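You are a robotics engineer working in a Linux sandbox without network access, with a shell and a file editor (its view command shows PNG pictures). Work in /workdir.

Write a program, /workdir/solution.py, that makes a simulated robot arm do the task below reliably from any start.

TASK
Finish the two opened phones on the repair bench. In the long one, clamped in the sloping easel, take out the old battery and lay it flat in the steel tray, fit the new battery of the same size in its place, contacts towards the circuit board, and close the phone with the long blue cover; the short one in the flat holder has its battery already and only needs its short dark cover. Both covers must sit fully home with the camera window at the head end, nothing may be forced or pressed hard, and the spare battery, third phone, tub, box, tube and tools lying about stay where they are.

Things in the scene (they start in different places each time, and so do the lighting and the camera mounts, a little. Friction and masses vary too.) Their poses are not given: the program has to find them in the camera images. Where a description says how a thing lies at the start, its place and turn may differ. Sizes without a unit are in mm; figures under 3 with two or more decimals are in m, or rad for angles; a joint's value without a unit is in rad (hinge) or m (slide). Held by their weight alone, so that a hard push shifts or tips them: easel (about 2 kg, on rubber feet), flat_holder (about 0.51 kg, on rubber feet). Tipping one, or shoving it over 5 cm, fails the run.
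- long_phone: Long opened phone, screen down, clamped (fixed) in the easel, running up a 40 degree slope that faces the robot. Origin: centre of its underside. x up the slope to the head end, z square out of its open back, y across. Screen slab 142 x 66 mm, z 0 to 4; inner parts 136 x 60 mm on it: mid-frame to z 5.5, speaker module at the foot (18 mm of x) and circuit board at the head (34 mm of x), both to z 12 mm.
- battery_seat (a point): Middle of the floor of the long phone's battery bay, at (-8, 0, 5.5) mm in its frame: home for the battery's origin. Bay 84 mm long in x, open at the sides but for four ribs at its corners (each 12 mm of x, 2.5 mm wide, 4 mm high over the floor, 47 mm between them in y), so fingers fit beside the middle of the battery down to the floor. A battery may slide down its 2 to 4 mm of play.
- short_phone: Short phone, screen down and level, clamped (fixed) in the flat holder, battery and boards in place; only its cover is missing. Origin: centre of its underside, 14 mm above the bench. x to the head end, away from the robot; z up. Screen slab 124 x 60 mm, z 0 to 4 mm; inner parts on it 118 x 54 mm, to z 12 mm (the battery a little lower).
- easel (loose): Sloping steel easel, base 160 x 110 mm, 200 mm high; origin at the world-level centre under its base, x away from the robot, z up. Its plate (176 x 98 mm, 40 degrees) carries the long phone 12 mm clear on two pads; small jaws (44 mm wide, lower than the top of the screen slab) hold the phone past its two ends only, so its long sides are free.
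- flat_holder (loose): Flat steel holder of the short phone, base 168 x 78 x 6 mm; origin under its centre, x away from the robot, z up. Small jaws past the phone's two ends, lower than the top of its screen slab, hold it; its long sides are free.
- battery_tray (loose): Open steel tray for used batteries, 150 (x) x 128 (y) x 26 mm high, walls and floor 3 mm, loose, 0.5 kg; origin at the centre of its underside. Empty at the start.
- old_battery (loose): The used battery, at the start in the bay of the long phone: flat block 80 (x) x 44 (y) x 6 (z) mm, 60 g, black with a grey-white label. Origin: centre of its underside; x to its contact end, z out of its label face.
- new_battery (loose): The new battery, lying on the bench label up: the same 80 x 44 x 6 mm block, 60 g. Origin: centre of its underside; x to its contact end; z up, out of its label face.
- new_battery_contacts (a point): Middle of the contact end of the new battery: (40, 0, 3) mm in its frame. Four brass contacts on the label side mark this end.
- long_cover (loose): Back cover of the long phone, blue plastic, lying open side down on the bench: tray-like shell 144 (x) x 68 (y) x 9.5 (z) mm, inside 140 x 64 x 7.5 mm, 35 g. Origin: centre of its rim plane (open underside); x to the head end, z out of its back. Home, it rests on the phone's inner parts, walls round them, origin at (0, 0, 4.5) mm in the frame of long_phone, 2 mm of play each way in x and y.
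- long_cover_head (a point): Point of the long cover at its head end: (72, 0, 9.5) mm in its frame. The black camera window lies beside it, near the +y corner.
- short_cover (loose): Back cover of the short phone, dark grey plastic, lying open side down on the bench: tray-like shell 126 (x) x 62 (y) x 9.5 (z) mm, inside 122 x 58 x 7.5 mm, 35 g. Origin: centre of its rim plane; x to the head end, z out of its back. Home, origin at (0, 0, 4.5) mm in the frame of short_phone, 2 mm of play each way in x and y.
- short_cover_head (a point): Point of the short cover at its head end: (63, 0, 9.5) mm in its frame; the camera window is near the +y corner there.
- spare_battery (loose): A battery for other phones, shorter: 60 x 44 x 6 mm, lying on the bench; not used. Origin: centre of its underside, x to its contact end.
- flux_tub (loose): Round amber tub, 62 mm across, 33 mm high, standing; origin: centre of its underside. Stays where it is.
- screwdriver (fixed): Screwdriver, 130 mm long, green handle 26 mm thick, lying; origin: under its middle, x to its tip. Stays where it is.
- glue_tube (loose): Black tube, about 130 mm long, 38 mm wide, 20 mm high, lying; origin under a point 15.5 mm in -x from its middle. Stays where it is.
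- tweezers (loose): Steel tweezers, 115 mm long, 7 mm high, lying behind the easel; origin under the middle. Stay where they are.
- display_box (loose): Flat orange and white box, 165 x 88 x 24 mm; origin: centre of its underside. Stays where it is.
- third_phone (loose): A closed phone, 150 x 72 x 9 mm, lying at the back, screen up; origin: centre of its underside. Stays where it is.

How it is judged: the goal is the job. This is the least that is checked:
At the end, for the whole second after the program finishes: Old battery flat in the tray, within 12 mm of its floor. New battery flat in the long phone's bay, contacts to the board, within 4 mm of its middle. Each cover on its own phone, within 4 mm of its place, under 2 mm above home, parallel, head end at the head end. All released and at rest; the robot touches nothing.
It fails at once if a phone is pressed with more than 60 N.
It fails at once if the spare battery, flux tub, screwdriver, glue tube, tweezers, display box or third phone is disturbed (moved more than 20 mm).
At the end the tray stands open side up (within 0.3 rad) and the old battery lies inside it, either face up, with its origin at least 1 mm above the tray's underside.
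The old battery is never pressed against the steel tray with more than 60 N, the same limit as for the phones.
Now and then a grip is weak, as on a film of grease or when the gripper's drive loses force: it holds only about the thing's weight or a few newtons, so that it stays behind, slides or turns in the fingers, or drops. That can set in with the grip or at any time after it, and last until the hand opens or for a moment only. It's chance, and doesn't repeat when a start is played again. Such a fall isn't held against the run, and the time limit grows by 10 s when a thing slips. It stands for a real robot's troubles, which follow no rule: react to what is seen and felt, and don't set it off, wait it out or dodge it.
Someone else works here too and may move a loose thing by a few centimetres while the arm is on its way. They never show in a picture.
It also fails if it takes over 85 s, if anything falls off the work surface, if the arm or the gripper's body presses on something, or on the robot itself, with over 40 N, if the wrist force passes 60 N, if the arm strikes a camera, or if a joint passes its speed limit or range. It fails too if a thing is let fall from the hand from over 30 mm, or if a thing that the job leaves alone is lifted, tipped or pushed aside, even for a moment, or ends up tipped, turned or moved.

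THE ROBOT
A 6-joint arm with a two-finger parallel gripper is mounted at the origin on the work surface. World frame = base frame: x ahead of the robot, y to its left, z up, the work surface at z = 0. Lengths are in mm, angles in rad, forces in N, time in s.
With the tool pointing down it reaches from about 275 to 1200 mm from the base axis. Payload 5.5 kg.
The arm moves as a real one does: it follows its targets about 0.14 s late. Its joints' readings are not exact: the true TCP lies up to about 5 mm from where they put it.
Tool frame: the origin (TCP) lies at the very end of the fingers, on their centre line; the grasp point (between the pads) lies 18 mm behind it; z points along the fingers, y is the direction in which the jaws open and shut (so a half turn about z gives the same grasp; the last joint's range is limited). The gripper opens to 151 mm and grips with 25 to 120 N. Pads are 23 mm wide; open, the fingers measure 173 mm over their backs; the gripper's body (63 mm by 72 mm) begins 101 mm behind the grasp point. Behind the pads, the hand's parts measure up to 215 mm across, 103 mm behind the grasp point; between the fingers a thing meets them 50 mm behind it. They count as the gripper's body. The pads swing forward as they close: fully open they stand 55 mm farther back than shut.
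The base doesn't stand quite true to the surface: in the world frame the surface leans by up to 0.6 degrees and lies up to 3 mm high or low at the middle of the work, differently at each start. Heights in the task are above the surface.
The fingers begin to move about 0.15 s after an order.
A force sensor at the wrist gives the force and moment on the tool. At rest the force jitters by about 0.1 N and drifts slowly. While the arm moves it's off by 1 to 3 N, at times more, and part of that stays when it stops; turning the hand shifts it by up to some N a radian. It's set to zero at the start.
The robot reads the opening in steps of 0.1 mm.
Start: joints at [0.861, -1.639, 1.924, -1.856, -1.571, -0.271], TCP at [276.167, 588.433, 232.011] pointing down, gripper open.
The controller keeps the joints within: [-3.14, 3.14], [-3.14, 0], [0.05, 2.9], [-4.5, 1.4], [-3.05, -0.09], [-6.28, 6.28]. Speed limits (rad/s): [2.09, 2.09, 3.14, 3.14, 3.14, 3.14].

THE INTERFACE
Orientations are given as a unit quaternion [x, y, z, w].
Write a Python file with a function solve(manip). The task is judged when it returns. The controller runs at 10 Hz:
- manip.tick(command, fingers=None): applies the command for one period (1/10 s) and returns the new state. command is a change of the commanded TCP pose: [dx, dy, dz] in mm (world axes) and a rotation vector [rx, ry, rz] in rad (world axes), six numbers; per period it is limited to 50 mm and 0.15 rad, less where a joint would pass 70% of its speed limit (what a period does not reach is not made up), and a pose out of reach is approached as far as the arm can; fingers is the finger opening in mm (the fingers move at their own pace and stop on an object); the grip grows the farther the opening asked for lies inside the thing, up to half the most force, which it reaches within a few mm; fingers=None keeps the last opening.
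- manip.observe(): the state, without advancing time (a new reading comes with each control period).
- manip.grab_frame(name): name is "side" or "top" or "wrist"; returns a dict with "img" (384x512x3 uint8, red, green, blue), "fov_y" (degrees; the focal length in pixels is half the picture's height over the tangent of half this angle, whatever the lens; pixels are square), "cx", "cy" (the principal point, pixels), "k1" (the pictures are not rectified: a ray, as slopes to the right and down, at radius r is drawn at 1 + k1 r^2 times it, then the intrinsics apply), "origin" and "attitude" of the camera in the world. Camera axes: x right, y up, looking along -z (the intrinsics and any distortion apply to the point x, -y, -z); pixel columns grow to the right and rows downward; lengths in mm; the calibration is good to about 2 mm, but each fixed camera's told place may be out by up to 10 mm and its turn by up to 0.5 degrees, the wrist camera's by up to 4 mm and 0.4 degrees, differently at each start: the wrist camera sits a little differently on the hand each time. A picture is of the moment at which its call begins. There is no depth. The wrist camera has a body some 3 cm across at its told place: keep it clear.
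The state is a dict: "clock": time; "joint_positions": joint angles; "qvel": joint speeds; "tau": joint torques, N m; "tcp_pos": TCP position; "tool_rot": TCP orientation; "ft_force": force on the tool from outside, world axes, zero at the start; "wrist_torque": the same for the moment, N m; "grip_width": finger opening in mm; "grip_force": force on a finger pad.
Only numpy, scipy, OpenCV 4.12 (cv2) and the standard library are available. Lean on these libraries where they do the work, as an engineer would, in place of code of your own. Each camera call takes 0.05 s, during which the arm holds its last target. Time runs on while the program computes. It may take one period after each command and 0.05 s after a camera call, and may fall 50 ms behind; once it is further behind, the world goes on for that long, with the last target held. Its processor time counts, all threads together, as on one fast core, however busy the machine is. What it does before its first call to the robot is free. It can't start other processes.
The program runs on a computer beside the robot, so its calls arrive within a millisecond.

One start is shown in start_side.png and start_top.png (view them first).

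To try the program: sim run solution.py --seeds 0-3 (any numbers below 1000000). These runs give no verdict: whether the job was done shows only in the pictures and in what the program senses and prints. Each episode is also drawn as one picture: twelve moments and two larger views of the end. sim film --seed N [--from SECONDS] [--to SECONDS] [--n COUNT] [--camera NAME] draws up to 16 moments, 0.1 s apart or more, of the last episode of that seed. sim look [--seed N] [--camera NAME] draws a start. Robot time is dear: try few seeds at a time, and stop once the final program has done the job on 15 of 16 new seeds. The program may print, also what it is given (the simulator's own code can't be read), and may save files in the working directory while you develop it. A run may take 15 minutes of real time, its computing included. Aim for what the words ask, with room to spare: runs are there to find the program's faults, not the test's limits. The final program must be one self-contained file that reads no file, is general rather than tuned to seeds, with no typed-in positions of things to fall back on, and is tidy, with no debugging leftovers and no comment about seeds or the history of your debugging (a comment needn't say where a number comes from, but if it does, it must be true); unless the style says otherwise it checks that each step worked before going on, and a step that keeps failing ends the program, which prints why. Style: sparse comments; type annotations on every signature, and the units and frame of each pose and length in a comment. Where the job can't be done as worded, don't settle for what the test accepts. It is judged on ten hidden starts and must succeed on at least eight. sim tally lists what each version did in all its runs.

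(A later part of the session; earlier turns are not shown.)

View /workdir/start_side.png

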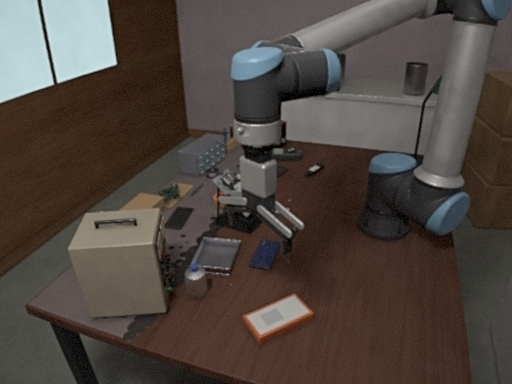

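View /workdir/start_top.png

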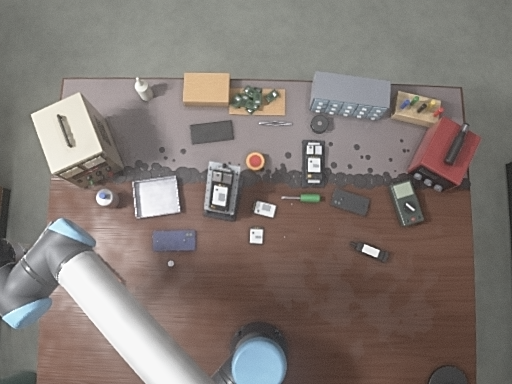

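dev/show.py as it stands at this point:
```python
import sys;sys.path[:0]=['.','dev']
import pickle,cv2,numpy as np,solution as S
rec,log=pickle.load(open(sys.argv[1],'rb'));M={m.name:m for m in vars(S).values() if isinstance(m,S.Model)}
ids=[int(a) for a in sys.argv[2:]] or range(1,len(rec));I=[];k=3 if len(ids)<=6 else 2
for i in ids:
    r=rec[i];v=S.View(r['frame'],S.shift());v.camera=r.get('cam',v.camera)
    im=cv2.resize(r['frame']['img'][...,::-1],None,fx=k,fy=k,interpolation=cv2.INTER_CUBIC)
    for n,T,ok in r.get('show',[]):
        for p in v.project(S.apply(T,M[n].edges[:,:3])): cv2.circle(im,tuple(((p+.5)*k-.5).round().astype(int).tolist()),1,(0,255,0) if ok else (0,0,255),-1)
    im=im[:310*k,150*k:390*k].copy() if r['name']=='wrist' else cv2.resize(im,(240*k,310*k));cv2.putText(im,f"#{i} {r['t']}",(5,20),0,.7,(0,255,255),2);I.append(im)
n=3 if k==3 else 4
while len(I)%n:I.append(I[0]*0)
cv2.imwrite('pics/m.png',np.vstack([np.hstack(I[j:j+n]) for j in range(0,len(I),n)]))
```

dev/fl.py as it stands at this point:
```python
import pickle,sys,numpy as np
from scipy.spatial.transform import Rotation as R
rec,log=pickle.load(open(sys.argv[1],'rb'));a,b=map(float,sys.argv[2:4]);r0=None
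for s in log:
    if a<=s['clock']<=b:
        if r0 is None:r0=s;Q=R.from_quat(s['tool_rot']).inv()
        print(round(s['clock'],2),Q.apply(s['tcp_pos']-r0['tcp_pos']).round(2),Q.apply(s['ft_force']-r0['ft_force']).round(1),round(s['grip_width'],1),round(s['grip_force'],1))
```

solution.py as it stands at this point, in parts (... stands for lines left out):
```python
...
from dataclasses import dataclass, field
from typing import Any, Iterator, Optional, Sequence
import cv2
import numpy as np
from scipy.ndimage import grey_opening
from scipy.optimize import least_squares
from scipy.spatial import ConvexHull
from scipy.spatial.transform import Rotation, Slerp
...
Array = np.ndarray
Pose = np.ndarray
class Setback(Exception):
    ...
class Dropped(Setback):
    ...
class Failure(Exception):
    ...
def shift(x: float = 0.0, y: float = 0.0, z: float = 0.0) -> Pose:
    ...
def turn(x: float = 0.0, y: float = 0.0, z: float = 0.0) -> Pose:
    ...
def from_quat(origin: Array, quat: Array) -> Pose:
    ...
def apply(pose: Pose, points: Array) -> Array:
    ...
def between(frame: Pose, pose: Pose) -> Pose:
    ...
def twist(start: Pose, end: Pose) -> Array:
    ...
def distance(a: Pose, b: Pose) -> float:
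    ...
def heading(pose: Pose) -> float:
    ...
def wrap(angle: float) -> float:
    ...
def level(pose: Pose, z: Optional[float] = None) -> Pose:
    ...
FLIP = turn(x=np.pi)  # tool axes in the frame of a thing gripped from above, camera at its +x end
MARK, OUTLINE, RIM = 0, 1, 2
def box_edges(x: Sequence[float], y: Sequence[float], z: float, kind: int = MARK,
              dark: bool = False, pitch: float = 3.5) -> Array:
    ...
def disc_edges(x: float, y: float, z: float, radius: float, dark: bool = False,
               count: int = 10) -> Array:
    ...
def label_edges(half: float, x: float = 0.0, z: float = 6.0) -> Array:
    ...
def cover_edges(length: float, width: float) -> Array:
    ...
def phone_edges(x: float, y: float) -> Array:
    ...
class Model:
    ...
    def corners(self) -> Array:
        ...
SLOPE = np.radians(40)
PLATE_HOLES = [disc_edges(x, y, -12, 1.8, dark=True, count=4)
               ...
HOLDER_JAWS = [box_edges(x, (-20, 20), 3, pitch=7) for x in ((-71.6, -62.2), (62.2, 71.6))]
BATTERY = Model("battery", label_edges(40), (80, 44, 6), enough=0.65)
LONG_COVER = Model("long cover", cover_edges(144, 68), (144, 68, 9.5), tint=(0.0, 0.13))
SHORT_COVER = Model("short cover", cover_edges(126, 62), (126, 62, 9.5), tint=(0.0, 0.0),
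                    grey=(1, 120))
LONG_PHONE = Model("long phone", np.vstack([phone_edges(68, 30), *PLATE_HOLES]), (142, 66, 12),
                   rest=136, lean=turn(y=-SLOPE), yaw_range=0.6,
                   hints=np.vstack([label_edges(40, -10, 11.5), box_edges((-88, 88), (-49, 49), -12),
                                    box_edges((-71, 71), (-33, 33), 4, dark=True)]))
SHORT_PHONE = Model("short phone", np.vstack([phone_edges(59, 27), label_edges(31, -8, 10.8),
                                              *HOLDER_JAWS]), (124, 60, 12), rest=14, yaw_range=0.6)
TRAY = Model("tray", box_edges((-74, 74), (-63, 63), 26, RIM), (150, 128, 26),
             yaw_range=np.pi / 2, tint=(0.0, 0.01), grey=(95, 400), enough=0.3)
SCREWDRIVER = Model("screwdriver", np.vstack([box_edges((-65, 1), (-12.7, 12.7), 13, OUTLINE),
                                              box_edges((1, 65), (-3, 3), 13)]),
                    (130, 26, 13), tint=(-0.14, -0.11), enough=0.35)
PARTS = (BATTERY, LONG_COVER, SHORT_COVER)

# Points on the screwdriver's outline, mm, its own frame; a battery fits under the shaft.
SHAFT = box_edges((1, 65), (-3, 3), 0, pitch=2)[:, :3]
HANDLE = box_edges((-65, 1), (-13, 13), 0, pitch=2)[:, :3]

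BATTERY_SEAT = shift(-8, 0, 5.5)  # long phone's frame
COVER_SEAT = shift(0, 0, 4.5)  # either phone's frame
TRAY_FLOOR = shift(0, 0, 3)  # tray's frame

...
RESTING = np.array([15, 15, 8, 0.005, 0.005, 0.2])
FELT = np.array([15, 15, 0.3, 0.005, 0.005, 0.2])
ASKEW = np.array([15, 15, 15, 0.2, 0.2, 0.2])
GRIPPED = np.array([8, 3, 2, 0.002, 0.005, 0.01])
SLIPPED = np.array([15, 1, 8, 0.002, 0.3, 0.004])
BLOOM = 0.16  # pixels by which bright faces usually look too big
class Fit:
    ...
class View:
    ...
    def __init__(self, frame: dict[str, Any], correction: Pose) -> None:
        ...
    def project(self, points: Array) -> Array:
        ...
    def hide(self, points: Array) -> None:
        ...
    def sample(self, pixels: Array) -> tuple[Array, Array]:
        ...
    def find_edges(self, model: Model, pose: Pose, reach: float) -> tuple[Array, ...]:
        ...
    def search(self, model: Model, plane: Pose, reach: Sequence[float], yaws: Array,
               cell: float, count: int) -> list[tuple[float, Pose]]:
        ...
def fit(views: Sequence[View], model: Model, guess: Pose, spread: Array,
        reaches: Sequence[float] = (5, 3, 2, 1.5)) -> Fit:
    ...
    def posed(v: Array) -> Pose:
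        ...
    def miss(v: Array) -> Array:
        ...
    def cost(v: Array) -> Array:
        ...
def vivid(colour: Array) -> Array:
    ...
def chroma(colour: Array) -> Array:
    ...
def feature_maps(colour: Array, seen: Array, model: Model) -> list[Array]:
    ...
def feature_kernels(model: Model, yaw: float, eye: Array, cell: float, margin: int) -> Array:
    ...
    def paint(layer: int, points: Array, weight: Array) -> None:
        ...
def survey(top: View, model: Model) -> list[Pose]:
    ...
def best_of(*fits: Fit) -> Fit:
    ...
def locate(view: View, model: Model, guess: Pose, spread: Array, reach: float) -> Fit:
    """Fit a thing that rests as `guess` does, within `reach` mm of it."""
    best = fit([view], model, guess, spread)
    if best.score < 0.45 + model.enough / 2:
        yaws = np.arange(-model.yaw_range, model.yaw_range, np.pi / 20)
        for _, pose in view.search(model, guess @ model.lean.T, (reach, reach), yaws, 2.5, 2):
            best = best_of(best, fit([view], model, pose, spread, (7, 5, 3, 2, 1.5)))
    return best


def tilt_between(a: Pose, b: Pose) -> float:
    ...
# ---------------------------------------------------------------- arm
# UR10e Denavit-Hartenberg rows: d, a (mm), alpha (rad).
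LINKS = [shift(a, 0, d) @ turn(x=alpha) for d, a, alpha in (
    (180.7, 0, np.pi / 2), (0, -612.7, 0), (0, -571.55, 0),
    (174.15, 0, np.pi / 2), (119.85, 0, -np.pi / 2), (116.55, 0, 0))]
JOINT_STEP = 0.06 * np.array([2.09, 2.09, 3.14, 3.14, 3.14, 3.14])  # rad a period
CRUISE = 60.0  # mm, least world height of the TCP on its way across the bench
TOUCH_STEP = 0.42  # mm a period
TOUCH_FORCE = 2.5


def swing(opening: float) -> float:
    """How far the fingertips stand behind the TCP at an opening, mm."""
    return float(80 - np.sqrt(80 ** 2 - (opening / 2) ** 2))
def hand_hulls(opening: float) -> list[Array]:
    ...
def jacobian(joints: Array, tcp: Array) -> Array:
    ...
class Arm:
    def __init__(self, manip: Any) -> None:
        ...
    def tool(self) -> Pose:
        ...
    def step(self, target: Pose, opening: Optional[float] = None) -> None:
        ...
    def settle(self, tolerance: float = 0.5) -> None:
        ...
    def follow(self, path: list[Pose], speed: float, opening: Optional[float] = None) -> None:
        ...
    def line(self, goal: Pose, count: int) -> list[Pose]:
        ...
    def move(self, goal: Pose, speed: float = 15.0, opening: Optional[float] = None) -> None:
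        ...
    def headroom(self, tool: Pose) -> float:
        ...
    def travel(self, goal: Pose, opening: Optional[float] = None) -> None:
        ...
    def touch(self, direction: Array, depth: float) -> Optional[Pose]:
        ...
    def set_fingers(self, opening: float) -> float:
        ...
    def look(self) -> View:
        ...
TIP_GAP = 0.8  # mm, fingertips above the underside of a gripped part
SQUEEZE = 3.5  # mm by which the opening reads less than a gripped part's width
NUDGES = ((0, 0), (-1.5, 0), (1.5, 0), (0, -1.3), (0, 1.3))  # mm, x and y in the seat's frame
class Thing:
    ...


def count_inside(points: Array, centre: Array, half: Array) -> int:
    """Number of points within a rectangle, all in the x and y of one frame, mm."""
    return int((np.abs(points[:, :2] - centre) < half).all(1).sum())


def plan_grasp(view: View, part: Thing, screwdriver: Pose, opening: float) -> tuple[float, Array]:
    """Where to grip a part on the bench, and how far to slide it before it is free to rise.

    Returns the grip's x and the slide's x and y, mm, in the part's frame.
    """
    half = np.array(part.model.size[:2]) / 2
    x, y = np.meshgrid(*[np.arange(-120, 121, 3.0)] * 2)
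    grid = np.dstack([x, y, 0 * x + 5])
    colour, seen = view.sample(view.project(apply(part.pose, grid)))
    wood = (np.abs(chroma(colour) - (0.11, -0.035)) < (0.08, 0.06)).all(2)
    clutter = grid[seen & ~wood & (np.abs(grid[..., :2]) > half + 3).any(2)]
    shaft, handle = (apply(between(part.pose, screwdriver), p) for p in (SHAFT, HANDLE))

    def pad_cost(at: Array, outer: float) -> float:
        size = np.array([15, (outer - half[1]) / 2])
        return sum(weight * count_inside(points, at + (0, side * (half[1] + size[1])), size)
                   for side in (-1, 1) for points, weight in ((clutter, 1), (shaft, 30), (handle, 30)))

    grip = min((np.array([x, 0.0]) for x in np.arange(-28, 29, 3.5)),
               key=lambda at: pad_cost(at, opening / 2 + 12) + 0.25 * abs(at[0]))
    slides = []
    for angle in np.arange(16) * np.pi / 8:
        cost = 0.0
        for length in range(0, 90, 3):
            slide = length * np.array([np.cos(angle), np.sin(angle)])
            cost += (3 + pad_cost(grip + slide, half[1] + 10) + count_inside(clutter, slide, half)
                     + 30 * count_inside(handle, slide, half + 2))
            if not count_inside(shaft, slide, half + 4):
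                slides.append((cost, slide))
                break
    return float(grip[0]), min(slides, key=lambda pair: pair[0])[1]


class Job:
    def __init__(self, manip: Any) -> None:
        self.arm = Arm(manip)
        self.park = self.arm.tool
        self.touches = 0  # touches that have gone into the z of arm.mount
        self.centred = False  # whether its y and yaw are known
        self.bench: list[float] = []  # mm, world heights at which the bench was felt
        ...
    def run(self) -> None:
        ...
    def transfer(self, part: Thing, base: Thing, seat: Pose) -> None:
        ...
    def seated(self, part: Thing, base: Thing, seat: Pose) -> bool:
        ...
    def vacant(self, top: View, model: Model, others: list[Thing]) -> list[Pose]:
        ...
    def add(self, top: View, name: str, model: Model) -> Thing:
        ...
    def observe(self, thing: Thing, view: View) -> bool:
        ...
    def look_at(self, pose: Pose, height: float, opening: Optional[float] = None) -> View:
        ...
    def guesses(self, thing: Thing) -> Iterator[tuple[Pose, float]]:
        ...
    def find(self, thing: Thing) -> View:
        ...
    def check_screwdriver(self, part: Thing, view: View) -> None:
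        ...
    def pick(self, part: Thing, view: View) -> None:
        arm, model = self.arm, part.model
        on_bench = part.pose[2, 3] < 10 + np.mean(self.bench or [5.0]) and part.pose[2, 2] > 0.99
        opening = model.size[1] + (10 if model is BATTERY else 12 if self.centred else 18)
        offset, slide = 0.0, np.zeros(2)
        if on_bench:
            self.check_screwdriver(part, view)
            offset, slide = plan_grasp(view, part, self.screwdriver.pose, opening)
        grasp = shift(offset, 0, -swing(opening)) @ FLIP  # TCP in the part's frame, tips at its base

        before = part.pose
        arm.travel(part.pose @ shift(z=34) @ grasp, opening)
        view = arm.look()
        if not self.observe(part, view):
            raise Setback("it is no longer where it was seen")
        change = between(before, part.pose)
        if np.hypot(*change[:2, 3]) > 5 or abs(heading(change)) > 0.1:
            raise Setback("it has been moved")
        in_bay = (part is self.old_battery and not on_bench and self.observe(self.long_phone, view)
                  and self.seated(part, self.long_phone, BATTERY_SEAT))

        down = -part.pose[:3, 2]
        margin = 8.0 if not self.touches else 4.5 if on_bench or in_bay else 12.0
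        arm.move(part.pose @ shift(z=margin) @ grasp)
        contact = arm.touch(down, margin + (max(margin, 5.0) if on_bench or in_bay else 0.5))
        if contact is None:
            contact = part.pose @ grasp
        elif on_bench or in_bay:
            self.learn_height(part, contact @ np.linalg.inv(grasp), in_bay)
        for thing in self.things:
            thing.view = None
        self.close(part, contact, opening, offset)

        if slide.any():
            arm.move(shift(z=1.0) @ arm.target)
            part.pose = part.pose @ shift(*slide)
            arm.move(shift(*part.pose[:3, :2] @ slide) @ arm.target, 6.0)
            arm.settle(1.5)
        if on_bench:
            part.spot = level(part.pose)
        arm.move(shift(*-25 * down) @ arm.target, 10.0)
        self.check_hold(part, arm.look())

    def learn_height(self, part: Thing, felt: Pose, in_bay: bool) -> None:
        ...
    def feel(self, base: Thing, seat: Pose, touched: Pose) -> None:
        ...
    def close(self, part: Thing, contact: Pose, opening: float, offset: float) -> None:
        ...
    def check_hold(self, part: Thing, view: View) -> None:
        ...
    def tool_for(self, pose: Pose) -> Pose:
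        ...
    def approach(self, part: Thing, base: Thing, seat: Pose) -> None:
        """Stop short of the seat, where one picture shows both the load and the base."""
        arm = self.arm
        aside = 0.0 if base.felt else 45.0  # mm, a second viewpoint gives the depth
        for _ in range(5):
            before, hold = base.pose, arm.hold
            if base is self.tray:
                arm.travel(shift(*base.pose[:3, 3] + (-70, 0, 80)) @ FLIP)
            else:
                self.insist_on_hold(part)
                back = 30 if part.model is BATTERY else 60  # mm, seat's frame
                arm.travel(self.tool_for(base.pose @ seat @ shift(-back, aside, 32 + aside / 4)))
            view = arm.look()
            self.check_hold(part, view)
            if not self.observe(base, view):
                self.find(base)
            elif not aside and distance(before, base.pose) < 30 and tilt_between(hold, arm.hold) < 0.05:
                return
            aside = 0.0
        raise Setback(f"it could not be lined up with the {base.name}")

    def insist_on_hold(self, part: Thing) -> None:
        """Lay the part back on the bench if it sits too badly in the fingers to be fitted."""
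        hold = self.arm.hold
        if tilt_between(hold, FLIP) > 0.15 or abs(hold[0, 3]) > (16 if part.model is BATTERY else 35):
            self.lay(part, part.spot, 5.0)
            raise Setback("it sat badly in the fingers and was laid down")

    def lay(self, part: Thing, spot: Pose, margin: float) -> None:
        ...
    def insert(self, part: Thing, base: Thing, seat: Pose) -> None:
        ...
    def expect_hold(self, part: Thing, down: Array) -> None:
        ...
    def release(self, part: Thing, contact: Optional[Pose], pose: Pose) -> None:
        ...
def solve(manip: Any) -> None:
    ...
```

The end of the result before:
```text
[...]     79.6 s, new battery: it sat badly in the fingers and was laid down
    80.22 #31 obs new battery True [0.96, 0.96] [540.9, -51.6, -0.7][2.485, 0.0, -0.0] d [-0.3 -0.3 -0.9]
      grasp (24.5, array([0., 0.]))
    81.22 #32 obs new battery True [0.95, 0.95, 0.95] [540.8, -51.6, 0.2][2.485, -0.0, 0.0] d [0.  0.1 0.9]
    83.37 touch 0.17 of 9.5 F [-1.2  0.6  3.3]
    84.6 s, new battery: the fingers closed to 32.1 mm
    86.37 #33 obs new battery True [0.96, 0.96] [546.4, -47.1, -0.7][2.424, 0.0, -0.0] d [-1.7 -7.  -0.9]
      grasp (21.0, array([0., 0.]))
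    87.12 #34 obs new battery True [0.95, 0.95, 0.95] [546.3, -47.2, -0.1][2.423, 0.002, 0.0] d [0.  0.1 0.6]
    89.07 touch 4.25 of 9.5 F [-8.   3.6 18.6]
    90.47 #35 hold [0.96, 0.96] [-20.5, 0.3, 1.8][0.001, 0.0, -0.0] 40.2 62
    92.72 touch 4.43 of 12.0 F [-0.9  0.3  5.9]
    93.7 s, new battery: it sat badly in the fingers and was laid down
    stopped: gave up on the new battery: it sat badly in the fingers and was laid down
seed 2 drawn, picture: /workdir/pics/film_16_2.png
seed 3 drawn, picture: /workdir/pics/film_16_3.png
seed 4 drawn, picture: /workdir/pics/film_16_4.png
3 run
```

```bash
cd /workdir; f=data/run_5cbc54.pkl; python3 dev/show.py $f 12 14 15 16 32 33; python3 dev/fl.py $f 81.1 84.3; python3 dev/fl.py $f 71.5 73.6;python3 dev/fl.py $f 29.3 30.1
```

View /workdir/pics/m.png

```text
81.12 [0. 0. 0.] [0. 0. 0.] 54.0 0.0
81.22 [0.04 0.   0.03] [-0.1  0.1  0.1] 54.0 0.0
81.37 [-0.13  0.05  1.03] [ 0.  -0.2 -0.8] 54.0 0.0
81.47 [-0.34  0.12  6.72] [-0.4  0.8 -0.8] 54.0 0.0
81.57 [-0.12  0.04 16.81] [-0.1  0.1  0.4] 54.0 0.0
81.67 [ 0.48  0.61 24.39] [  8.2   8.9 -10.6] 54.0 6.2
81.77 [ 0.57  0.67 27.36] [  8.6   8.2 -11. ] 54.0 6.2
81.87 [ 0.55  0.69 28.22] [  9.2   8.3 -11.1] 54.0 6.4
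81.97 [ 0.53  0.71 28.45] [  9.4   8.4 -11.6] 54.0 6.4
82.07 [ 0.53  0.71 28.51] [  9.6   8.5 -11.7] 54.0 6.5
82.17 [ 0.53  0.71 28.53] [  9.7   8.4 -11.9] 54.0 6.5
82.27 [ 0.53  0.71 28.53] [  9.7   8.4 -12. ] 54.0 6.5
82.37 [ 0.52  0.71 28.53] [  9.7   8.4 -12.1] 54.0 6.5
82.47 [ 0.53  0.72 28.53] [  9.7   8.4 -12. ] 54.0 6.5
82.57 [ 0.53  0.71 28.53] [  9.7   8.3 -12.1] 54.0 6.5
82.67 [ 0.5   0.6  28.56] [  9.9   9.4 -12.4] 54.0 6.9
82.77 [ 0.45  0.39 28.64] [ 10.5  11.4 -13.2] 54.0 7.9
82.87 [ 0.43  0.32 28.66] [ 11.   12.2 -13.5] 54.0 8.3
82.97 [ 0.42  0.31 28.67] [ 11.   12.4 -13.5] 54.0 8.4
83.07 [ 0.43  0.31 28.67] [ 11.   12.5 -13.5] 54.0 8.4
83.17 [ 0.41  0.31 28.72] [ 11.4  12.5 -14.5] 54.0 8.6
83.27 [ 0.36  0.31 28.94] [ 12.3  12.3 -16.8] 54.0 8.9
83.37 [ 0.4   0.39 28.97] [ 11.8  12.4 -14.6] 54.0 8.6
83.47 [ 0.67  0.45 28.28] [ 7.2 12.1 -2.5] 54.0 6.9
83.57 [ 0.9  0.4 27.6] [ 4.4 11.7  4.4] 54.0 5.6
83.67 [ 0.59 -0.15 27.17] [-0.5 -0.3  0.4] 47.6 0.0
83.77 [ 1.000e-02 -4.200e-01  2.662e+01] [-0.4 -0.1  0.6] 45.0 0.0
83.87 [-0.33 -0.37 25.93] [  3.9  -1.1 -21.9] 39.8 50.4
83.97 [-1.89  0.22 24.49] [  1.3   1.5 -21.7] 32.1 10.9
84.07 [-1.88  0.2  24.47] [  0.2   1.8 -19.2] 32.1 9.6
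84.17 [-1.28 -0.12 24.92] [-0.9 -1.3 -2.1] 38.5 1.0
84.27 [ 0.07  0.3  25.81] [ 1.2 19.5  6.5] 53.1 7.1
71.52 [0. 0. 0.] [0. 0. 0.] 54.0 0.0
71.62 [0.49 0.   0.31] [ 0.1 -0.1 -0.6] 54.0 0.0
71.77 [0.48 0.06 1.41] [ 0.3 -0.4 -1.8] 54.0 0.0
71.87 [0.27 0.1  7.06] [ 0.3 -0.1 -1.7] 54.0 0.0
71.97 [ 0.52  0.05 17.08] [ 0.1 -0.1 -0.8] 54.0 0.0
72.07 [ 1.16 -0.06 24.86] [ 3.3  0.  -2. ] 54.0 1.5
72.17 [ 1.19 -0.07 27.83] [ 3.3 -0.2 -2.8] 54.0 1.5
72.27 [ 1.12 -0.05 28.65] [ 3.7 -0.2 -3.7] 54.0 1.8
72.37 [ 1.1  -0.04 28.88] [ 3.7 -0.4 -4. ] 54.0 1.9
72.47 [ 1.09 -0.03 28.94] [ 3.8 -0.5 -4.1] 54.0 1.9
72.57 [ 1.09 -0.03 28.96] [ 3.8 -0.5 -4.3] 54.0 2.0
72.67 [ 1.080e+00 -2.000e-02  2.895e+01] [ 3.9 -0.5 -4.3] 54.0 2.0
72.77 [ 1.09 -0.03 28.96] [ 3.9 -0.5 -4.4] 54.0 2.0
72.87 [ 1.08 -0.03 28.95] [ 3.9 -0.5 -4.4] 54.0 2.0
72.97 [ 1.09 -0.03 28.96] [ 3.8 -0.5 -4.4] 54.0 2.0
73.07 [ 1.05 -0.03 28.95] [ 4.1 -0.5 -4.4] 54.0 2.1
73.17 [ 0.97 -0.04 28.94] [ 4.7 -0.5 -4.6] 54.0 2.4
73.27 [ 0.94 -0.04 28.93] [ 4.9 -0.6 -4.5] 54.0 2.5
73.37 [ 0.93 -0.05 28.94] [ 4.8 -0.6 -4.6] 54.0 2.5
73.47 [ 0.94 -0.04 28.94] [ 4.9 -0.5 -4.5] 54.0 2.6
73.57 [ 0.92 -0.04 28.99] [ 5.1 -0.6 -5. ] 54.0 2.7
29.32 [0. 0. 0.] [0. 0. 0.] 43.7 5.0
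29.43 [ 0.01 -0.    0.42] [ 0.  -0.2 -0. ] 43.7 5.0
29.52 [ 0.   -0.    0.84] [-0.3  0.   0. ] 43.7 5.0
29.62 [0.11 0.15 1.09] [ -4.1  -5.3 -33.2] 40.7 57.6
29.73 [0.72 0.69 0.49] [ 1.   1.1 -5.2] 40.2 62.7
29.82 [0.26 0.27 0.4 ] [ 0.2  0.2 -0.3] 40.2 62.2
29.93 [0.26 0.29 0.45] [-0.5 -0.2 -3.9] 40.2 62.6
30.02 [0.19 0.22 0.63] [0.  0.2 0.3] 46.6 0.0
```

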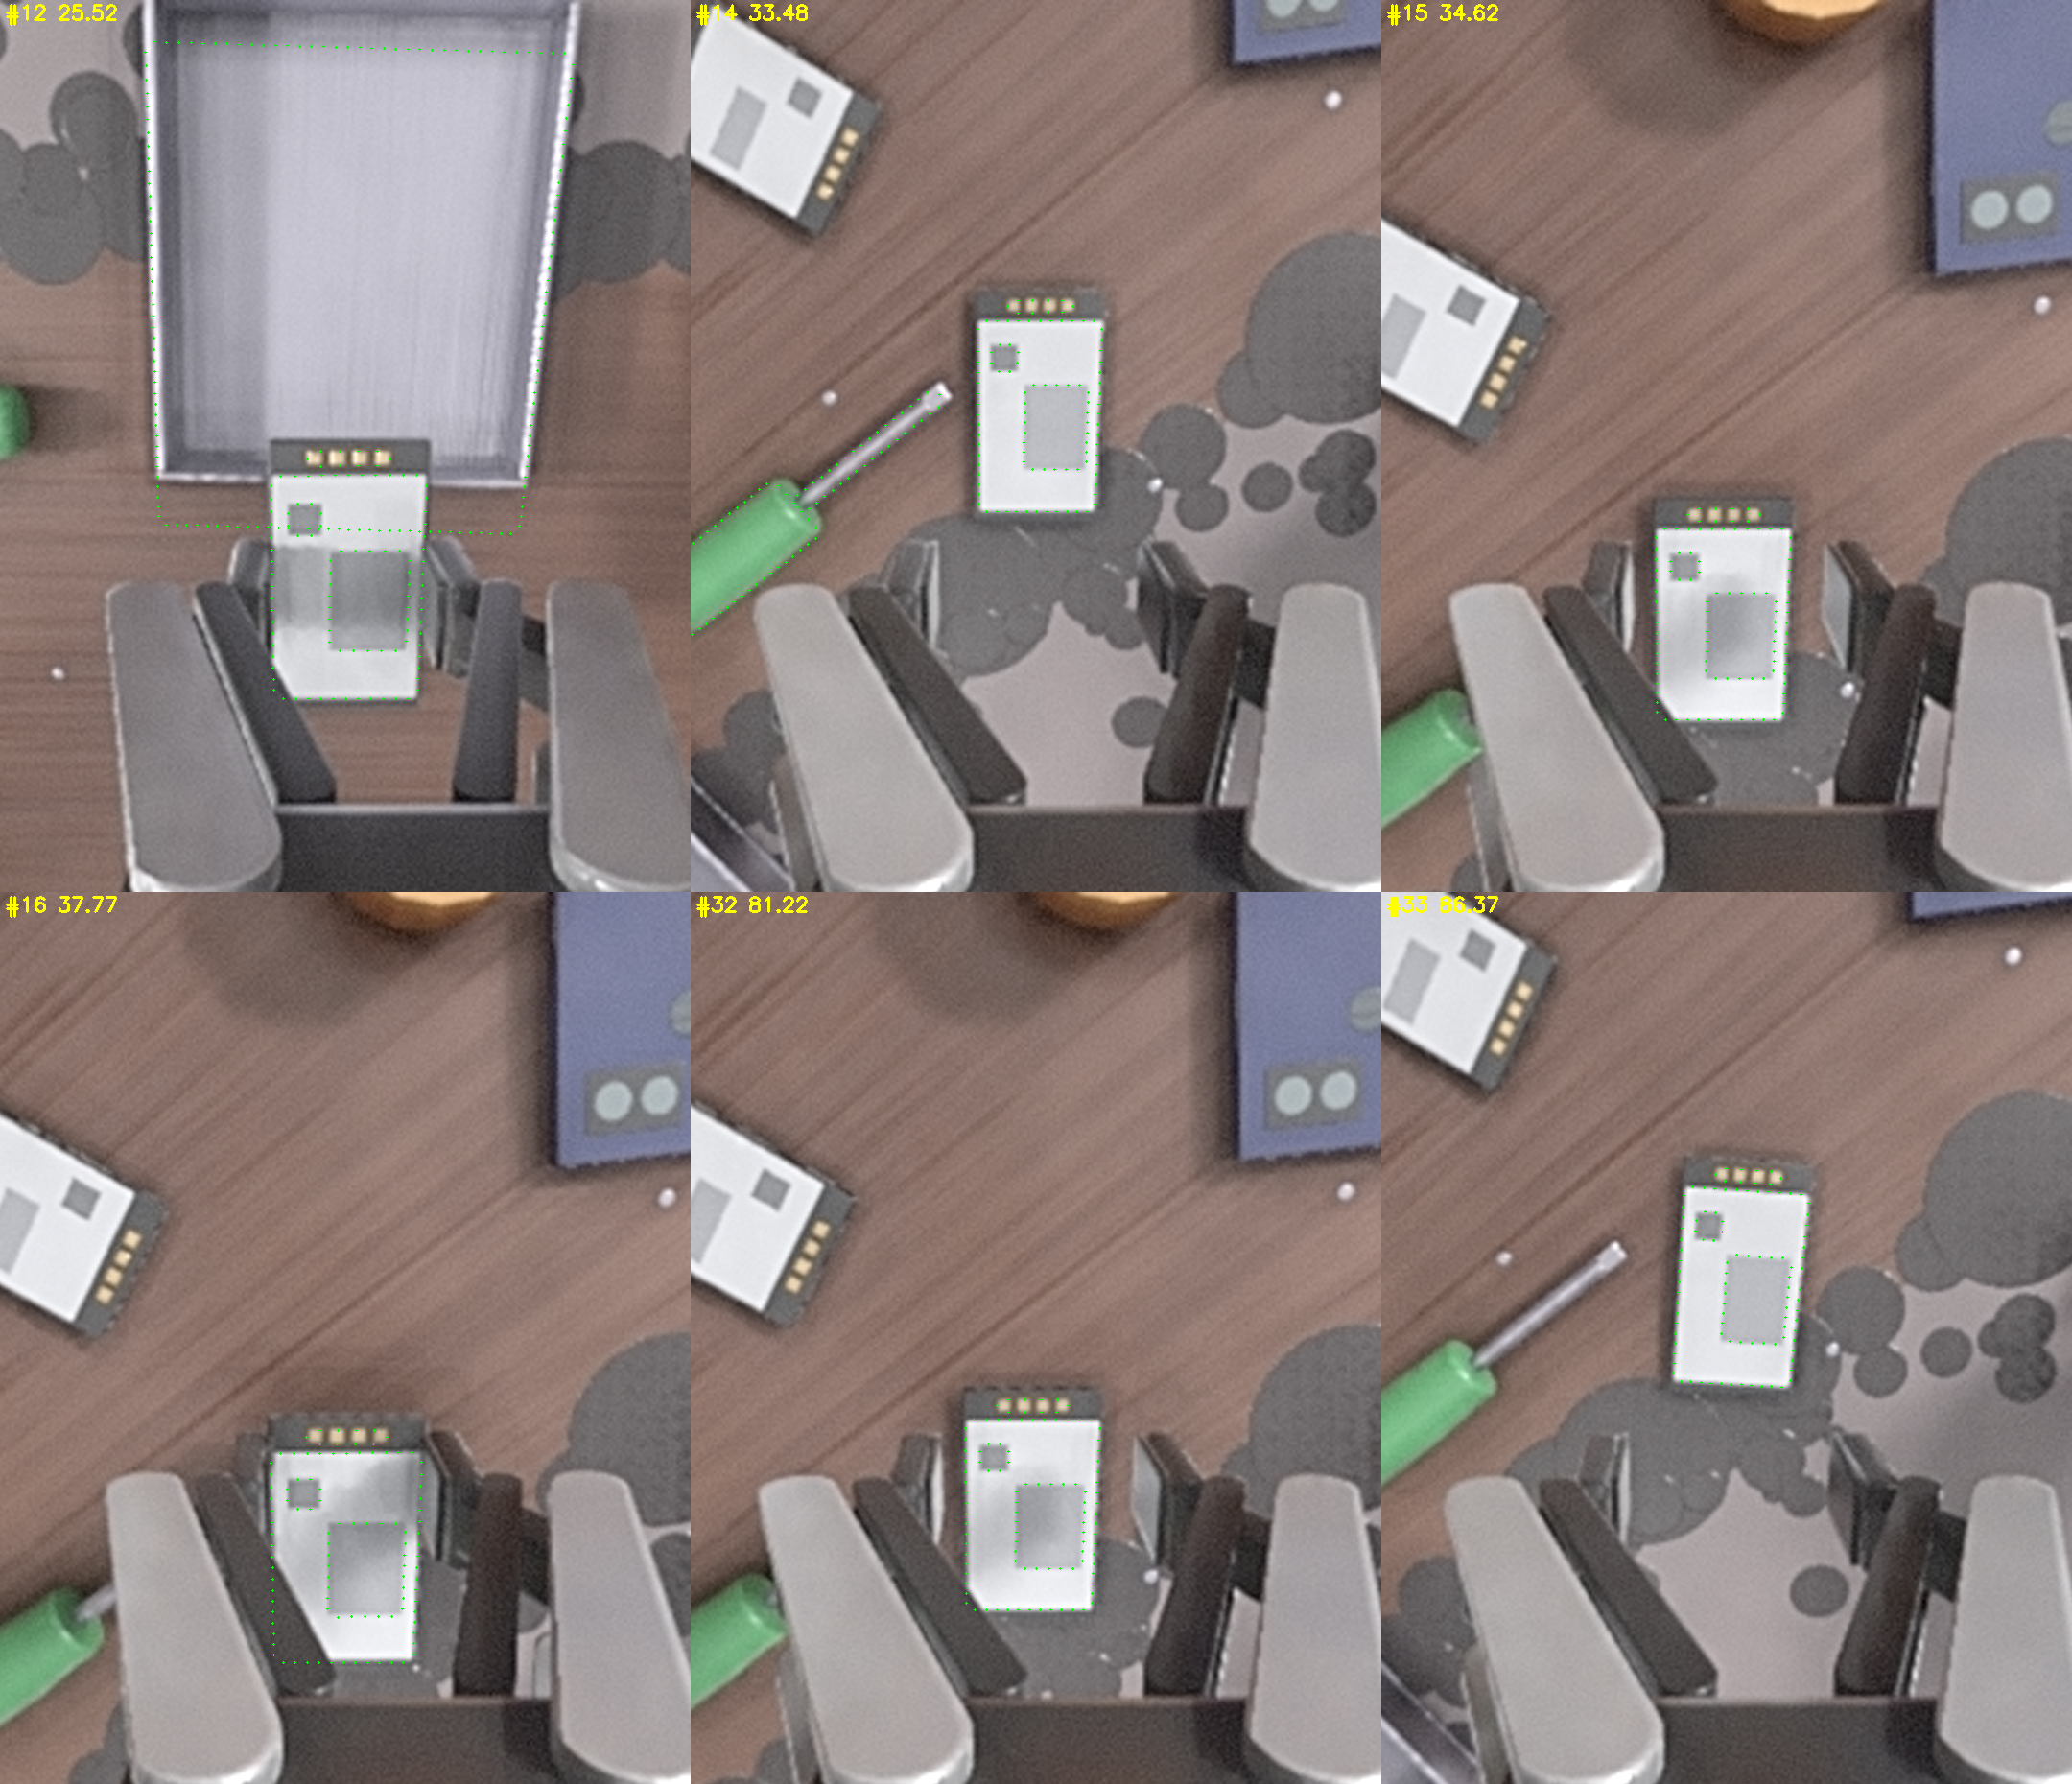

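```bash
cd /workdir; python3 - <<'E'
s=open('solution.py').read()
def rep(a,b):
    global s
    assert s.count(a)==1,(a,s.count(a)); s=s.replace(a,b)
i=s.index("    def pad_cost(at");j=s.index("class Job:")
s=s[:i]+'''    def under_pads(points: Array, at: Array, outer: float) -> int:
        size = np.array([19, (outer - half[1]) / 2])
        return sum(count_inside(points, at + (0, side * (half[1] + size[1])), size) for side in (-1, 1))

    def pad_cost(at: Array, outer: float) -> int:
        return under_pads(clutter, at, outer) + 300 * under_pads(np.vstack([shaft, handle]), at, outer)

    outer, limit = opening / 2 + 12, grip_limit(part.model)
    grip = min((np.array([x, 0.0]) for x in np.linspace(-0.8, 0.8, 19) * half[0]),
               key=lambda at: pad_cost(at, outer) + 0.5 * abs(at[0]) + 200 * (abs(at[0]) > limit))
    slides = []
    for angle in np.arange(16) * np.pi / 8:
        cost = 0.0
        for length in range(0, 120, 3):
            slide = length * np.array([np.cos(angle), np.sin(angle)])
            cost += (3 + pad_cost(grip + slide, half[1] + 10) + count_inside(clutter, slide, half)
                     + 300 * count_inside(handle, slide, half + 2))
            regrip_blocked = abs(grip[0]) > limit and pad_cost(slide, outer + 4) >= 300
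            if not regrip_blocked and not count_inside(shaft, slide, half + 5):
                slides.append((cost, slide))
                break
    return float(grip[0]), min(slides, key=lambda pair: pair[0])[1]


'''+s[j:]
rep('''def plan_grasp(''','''def grip_limit(model: Model) -> float:
    """How far from its middle (mm, along x) a part may be held and still be fitted."""
    return 11.0 if model is BATTERY else 30.0


def plan_grasp(''')
rep("and how far to slide it before it is free to rise.","and how far to slide it to be clear of the screwdriver.")
rep('''        if on_bench:
            part.spot = level(part.pose)
''','''        if on_bench:
            part.spot = level(part.pose)
        if abs(offset) > grip_limit(model):
            self.release(part, shift(z=-1.0 - 0.3 * slide.any()) @ arm.target if slide.any() else None, part.pose)
            raise Setback("it was drawn clear of the screwdriver, to be gripped in the middle")
''')
rep('''            self.release(part, shift(z=-1.0 - 0.3 * slide.any()) @ arm.target if slide.any() else None, part.pose)''','''            self.release(part, None, part.pose)''')
rep("abs(hold[0, 3]) > (16 if part.model is BATTERY else 35):","abs(hold[0, 3]) > grip_limit(part.model) + 2:")
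rep("if best.score < 0.45 + model.enough / 2:","if best.score < 0.85:")
rep("(-70, 0, 80)","(-85, 0, 100)")
rep("TOUCH_STEP = 0.42","TOUCH_STEP = 0.4")
rep("SHAFT = box_edges((1, 65)","SHAFT = box_edges((1, 67)")
open('solution.py','w').write(s)
E
cat > dev/go.sh <<'E'
cd /workdir; cat solution.py dev/tail.py > dev/logged.py; sim run dev/logged.py --seeds $1 > dev/out_$1.txt; grep -E "^seed .*(ran|stopped)|peaks|data/| s, [a-z]+ [a-z]+:|SEATED|done|stopped|Error|File|False|grasp \([^0]" dev/out_$1.txt | grep -v "SEATED old battery True"
E
bash dev/go.sh 4-9
```

```text
seed 4: ran (73.25 s, 4.4 s of it while the program computed)
  peaks (forces smoothed over 0.04 s; joint_speed as a share of its limit): {'wrist_N': 22.64, 'joint_speed': 0.59}
    data/run_8215e2.pkl
    18.12 SEATED short cover True [0.1, 0.1, -1.9][0.004, -0.004, -0.001]
    24.4 s, old battery: it slipped out of the fingers
      grasp (28.444444444444443, array([27.,  0.]))
    45.1 s, new battery: it was drawn clear of the screwdriver, to be gripped in the middle
    56.98 SEATED new battery True [-2.3, 0.6, -0.6][0.002, 0.001, 0.0]
    71.59 SEATED long cover True [-2.3, 0.3, 0.3][0.001, -0.001, -0.0]
    done: battery changed and both phones closed
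seed 5: ran (65.78 s, 3.77 s of it while the program computed)
  peaks (forces smoothed over 0.04 s; joint_speed as a share of its limit): {'wrist_N': 25.11, 'joint_speed': 0.59}
    data/run_70be59.pkl
    9.0 s, short cover: it slipped out of the fingers
    22.29 SEATED short cover True [-0.1, -0.2, -2.1][-0.003, -0.003, -0.002]
    50.15 SEATED new battery True [-2.4, -0.3, -1.4][0.003, 0.001, 0.0]
    64.12 SEATED long cover True [-2.1, -0.2, 0.4][0.003, -0.004, 0.001]
    done: battery changed and both phones closed
seed 6: ran (61.37 s, 3.77 s of it while the program computed)
  peaks (forces smoothed over 0.04 s; joint_speed as a share of its limit): {'wrist_N': 18.64, 'joint_speed': 0.61}
    data/run_5b738f.pkl
    18.07 SEATED short cover True [0.3, 0.1, -2.5][-0.007, -0.002, -0.001]
      grasp (10.666666666666664, array([0., 0.]))
    45.3 SEATED new battery True [-2.0, -0.1, 0.4][0.001, 0.001, 0.0]
    59.73 SEATED long cover True [-2.6, 0.1, -1.4][-0.0, 0.001, 0.001]
    done: battery changed and both phones closed
seed 7: ran (60.9 s, 3.3 s of it while the program computed)
  peaks (forces smoothed over 0.04 s; joint_speed as a share of its limit): {'wrist_N': 21.2, 'joint_speed': 0.59}
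    data/run_97f1b6.pkl
    17.77 SEATED short cover True [0.2, 0.2, -2.0][0.001, -0.006, -0.001]
    44.84 SEATED new battery True [-2.3, -0.1, -0.1][0.004, -0.001, 0.0]
    59.24 SEATED long cover True [-2.5, -0.0, -0.2][0.002, 0.0, 0.001]
    done: battery changed and both phones closed
seed 8: ran (67.31 s, 4.01 s of it while the program computed)
  peaks (forces smoothed over 0.04 s; joint_speed as a share of its limit): {'wrist_N': 21.31, 'joint_speed': 0.58}; upsets: ['battery_tray was moved 16 mm at 4.4 s']
    data/run_f3ab44.pkl
    19.18 SEATED short cover True [0.1, -0.2, -2.5][-0.002, -0.004, 0.0]
    26.1 s, old battery: it slipped out of the fingers
    51.17 SEATED new battery True [-2.2, -0.5, -0.6][0.005, 0.002, 0.0]
    59.9 s, long cover: it has shifted in the fingers
    65.88 SEATED long cover True [-2.6, -0.4, -0.8][0.002, -0.002, 0.001]
    done: battery changed and both phones closed
seed 9: ran (58.7 s, 4.6 s of it while the program computed)
  peaks (forces smoothed over 0.04 s; joint_speed as a share of its limit): {'wrist_N': 22.65, 'joint_speed': 0.58}; upsets: ['battery_tray was moved 22 mm at 25.8 s']
    data/run_620b70.pkl
    17.93 SEATED short cover True [0.5, 0.0, -3.7][-0.002, -0.009, 0.002]
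    44.33 SEATED new battery True [-2.5, -0.1, -2.3][-0.002, -0.0, 0.0]
    57.04 SEATED long cover True [-2.7, -0.3, -1.5][-0.002, -0.001, -0.001]
    done: battery changed and both phones closed
```

```bash
cd /workdir; awk '/^seed 9: /,0' dev/out_4-9.txt | grep -E "^ +2[3-9]\.|^ +3[0-2]\." ; awk '/^seed 8: /,/^seed 9: /' dev/out_4-9.txt | grep -E "^ +(5[5-9]|6)"; grep -h "hold" dev/out_4-9.txt | grep -v ", 0.0, -0.0\]" ; grep -h "touch" dev/out_4-9.txt | awk '{printf "%s/%s ",$3,$5}'; grep -h "obs tray\|obs screw" dev/out_4-9.txt; python3 dev/fl.py data/run_f3ab44.pkl 57 60.5
```

View /workdir/pics/film_22_8.png

```text
    23.55 touch 4.66 of 9.5 F [-2.4  0.3  2.3]
    24.95 #11 hold [0.86, 0.87] [-0.6, -0.2, 1.8][-0.002, 0.0, -0.0] 40.1 62
    26.5 #12 hold [0.91, 0.93] [-0.6, -0.1, 1.8][-0.003, 0.0, -0.0] 40.1 62
    26.5 #12 obs tray True [0.46, 0.99, 0.45] [483.1, 336.9, -1.9][0.976, -0.005, 0.001] d [-17.9  16.6  -0.4]
    30.93 touch 11.21 of 20.0 F [-1.1 -0.3  8.4]
    32.23 #13 obs old battery True [0.93, 0.96] [483.1, 337.0, -3.5][-0.002, 0.003, 0.0] d [-0.4 -0.  -4.7]
    32.23 SEATED old battery True [0.1, 0.0, -4.7][-0.978, 0.005, -0.004]
    55.54 touch 4.14 of 9.5 F [-4.7  4.  14.8]
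    56.94 #24 hold [0.91, 0.92] [-0.5, 0.2, 6.2][-0.002, 0.0, -0.0] 65.4 65
    58.64 #25 hold [0.81, 0.81] [-0.4, 0.1, 6.2][-0.003, 0.0, -0.0] 67.1 25
    58.64 #25 obs long phone True [0.92] [653.1, 33.2, 131.1][0.082, -0.694, 0.001] d [ 0.2 -0.1 -0.1]
    59.55 #26 hold [0.75, 0.77] [-2.9, 0.4, 2.0][-0.008, 0.0, -0.0] 64.8 71
    59.9 s, long cover: it has shifted in the fingers
    60.55 #27 hold [0.83, 0.83] [-2.9, 0.1, 2.0][-0.003, 0.0, -0.0] 64.8 71
    60.55 #27 obs long phone True [0.96, 0.96] [652.9, 33.1, 131.2][0.083, -0.69, 0.001] d [-0.  -0.   0.2]
    61.48 #28 hold [0.83, 0.85] [-2.7, -0.0, 2.0][-0.001, 0.0, -0.0] 64.8 71
    64.58 touch 11.03 of 13.0 F [-6.7 -0.2  6. ]
    65.88 #29 obs long cover True [0.85, 0.86] [648.7, 32.4, 132.4][0.086, -0.692, 0.0] d [-2.6 -0.4 -0.8]
    65.88 SEATED long cover True [-2.6, -0.4, -0.8][0.002, -0.002, 0.001]
5.83/16.0 10.09/15.5 5.37/9.5 5.01/9.5 10.69/20.0 3.64/9.5 3.73/9.5 7.86/11.0 4.84/9.5 None/13.0 7.74/16.0 4.49/9.5 10.2/15.5 4.25/9.5 8.85/20.0 4.09/9.5 7.39/11.0 4.04/9.5 9.39/13.0 11.75/16.0 10.51/15.5 6.25/9.5 11.05/20.0 4.13/9.5 7.45/11.0 3.83/9.5 9.85/13.0 9.62/16.0 11.31/15.5 5.42/9.5 11.9/20.0 3.76/9.5 7.77/11.0 4.87/9.5 9.48/13.0 9.43/16.0 11.4/15.5 6.62/9.5 5.45/9.5 10.63/20.0 3.3/9.5 7.87/11.0 4.14/9.5 11.03/13.0 11.32/16.0 9.36/15.5 4.66/9.5 11.21/20.0 4.08/9.5 7.76/11.0 3.7/9.5 9.35/13.0     31.15 #14 obs tray True [0.81, 0.93, 0.51] [566.6, -316.0, 2.2][-0.019, -0.0, -0.002] d [17.3 -2.1  0.6]
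    39.33 #16 obs screwdriver True [0.31, 0.51, 0.42] [512.8, -142.4, -3.7][1.571, 0.0, 0.0] d [-9.  -9.5 -3.7]
    30.28 #14 obs tray True [0.71, 0.85, 0.63] [597.1, 238.8, -1.6][1.091, 0.0, 0.006] d [  3.7 -11.8  -0.3]
    38.47 #16 obs screwdriver True [0.44, 0.44, 0.43] [507.0, -135.3, 3.5][1.556, 0.0, 0.0] d [-1.   2.2  3.5]
    26.44 #12 obs tray True [0.98] [550.2, 304.3, 2.4][0.175, 0.004, -0.001] d [3.5 4.9 0.2]
    25.74 #12 obs tray True [0.99] [608.3, -288.2, -0.2][0.67, -0.001, 0.003] d [-2.4 -2.8 -0.6]
    32.58 #14 obs tray True [0.58, 0.98, 0.41] [606.9, 272.3, -1.5][1.083, 0.0, -0.001] d [16.6 -6.7  0.9]
    26.5 #12 obs tray True [0.46, 0.99, 0.45] [483.1, 336.9, -1.9][0.976, -0.005, 0.001] d [-17.9  16.6  -0.4]
    33.88 #14 obs screwdriver True [0.31, 0.6, 0.39] [511.7, -138.2, -0.7][1.563, 0.001, 0.0] d [-6.3 11.3 -0.7]
57.14 [0. 0. 0.] [0. 0. 0.] 65.4 65.1
57.24 [-0.07 -0.12 -6.07] [ 0.2 -0.3  1. ] 65.4 65.1
57.34 [  0.81  -0.54 -18.77] [-0.5 -0.1 -0.1] 65.4 65.1
57.44 [  9.    -5.4  -34.87] [-1.2  3.1 -2.2] 65.4 65.1
57.54 [ 32.01 -22.04 -45.77] [-0.5  1.9 -0.2] 65.4 65.1
57.64 [ 61.93 -44.11 -53.85] [-0.2  0.8 -0.2] 65.4 65.1
57.74 [ 94.17 -67.66 -61.17] [-0.3 -0.  -0.7] 65.4 65.1
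57.84 [127.13 -91.49 -68.31] [-0.4  0.6  0.9] 65.4 65.1
57.94 [ 160.31 -115.28  -75.37] [-0.5  1.7  2.5] 65.4 65.1
58.04 [ 193.02 -138.86  -82.29] [-0.9 -0.5  3.4] 65.4 65.1
58.14 [ 221.79 -160.92  -88.65] [-0.2 -3.6  3.9] 65.4 65.1
58.24 [ 241.61 -177.52  -93.41] [ 0.7 -2.3  4.7] 65.4 65.1
58.34 [ 252.51 -187.11  -96.3 ] [ 0.7 -2.1  4.5] 65.4 65.1
58.44 [ 256.49 -190.77  -97.5 ] [ 0.3 -2.1  3.9] 65.4 65.1
58.54 [ 257.76 -191.76  -98.06] [-0.1 -1.4  4.1] 65.4 65.1
58.64 [ 258.16 -192.02  -98.28] [-0.2 -1.3  4.1] 67.1 24.9
58.85 [ 259.65 -191.94  -98.88] [-1.3 -1.4  4.4] 64.8 70.6
58.95 [ 267.08 -190.72 -102.21] [-1.7 -1.7  4.1] 64.8 70.6
59.05 [ 281.59 -188.14 -108.88] [-0.3 -0.5  4.8] 64.8 70.6
59.15 [ 297.91 -185.4  -116.22] [ 0.6 -0.4  3.6] 64.8 70.6
59.25 [ 309.29 -183.69 -120.83] [ 0.9 -0.9  2.7] 64.8 70.6
59.35 [ 314.36 -183.09 -121.48] [ 0.4 -1.1  3. ] 64.8 70.6
59.45 [ 316.49 -182.86 -120.7 ] [ 0.4 -0.8  4. ] 64.8 70.6
59.55 [ 317.24 -182.78 -120.35] [-0.4 -1.2  4.1] 64.8 70.6
59.75 [ 316.72 -182.81 -120.97] [ 0.3 -1.4  4.1] 64.8 70.6
59.85 [ 313.66 -183.31 -124.67] [-0.2 -1.3  4. ] 64.8 70.6
59.95 [ 307.5  -184.06 -129.5 ] [ 1.5 -0.5  3.3] 64.8 70.6
60.05 [ 293.71 -185.83 -129.72] [ 2.1 -0.3  1. ] 64.8 70.6
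60.15 [ 275.83 -188.63 -119.31] [ 0.  -1.   3.4] 64.8 70.6
60.25 [ 263.75 -190.85 -108.66] [-1.2 -1.1  5.2] 64.8 70.6
60.35 [ 259.39 -191.56 -104.6 ] [-0.4 -1.4  4.6] 64.8 70.6
60.45 [ 258.15 -191.75 -103.46] [ 0.2 -0.9  4.1] 64.8 70.6
```

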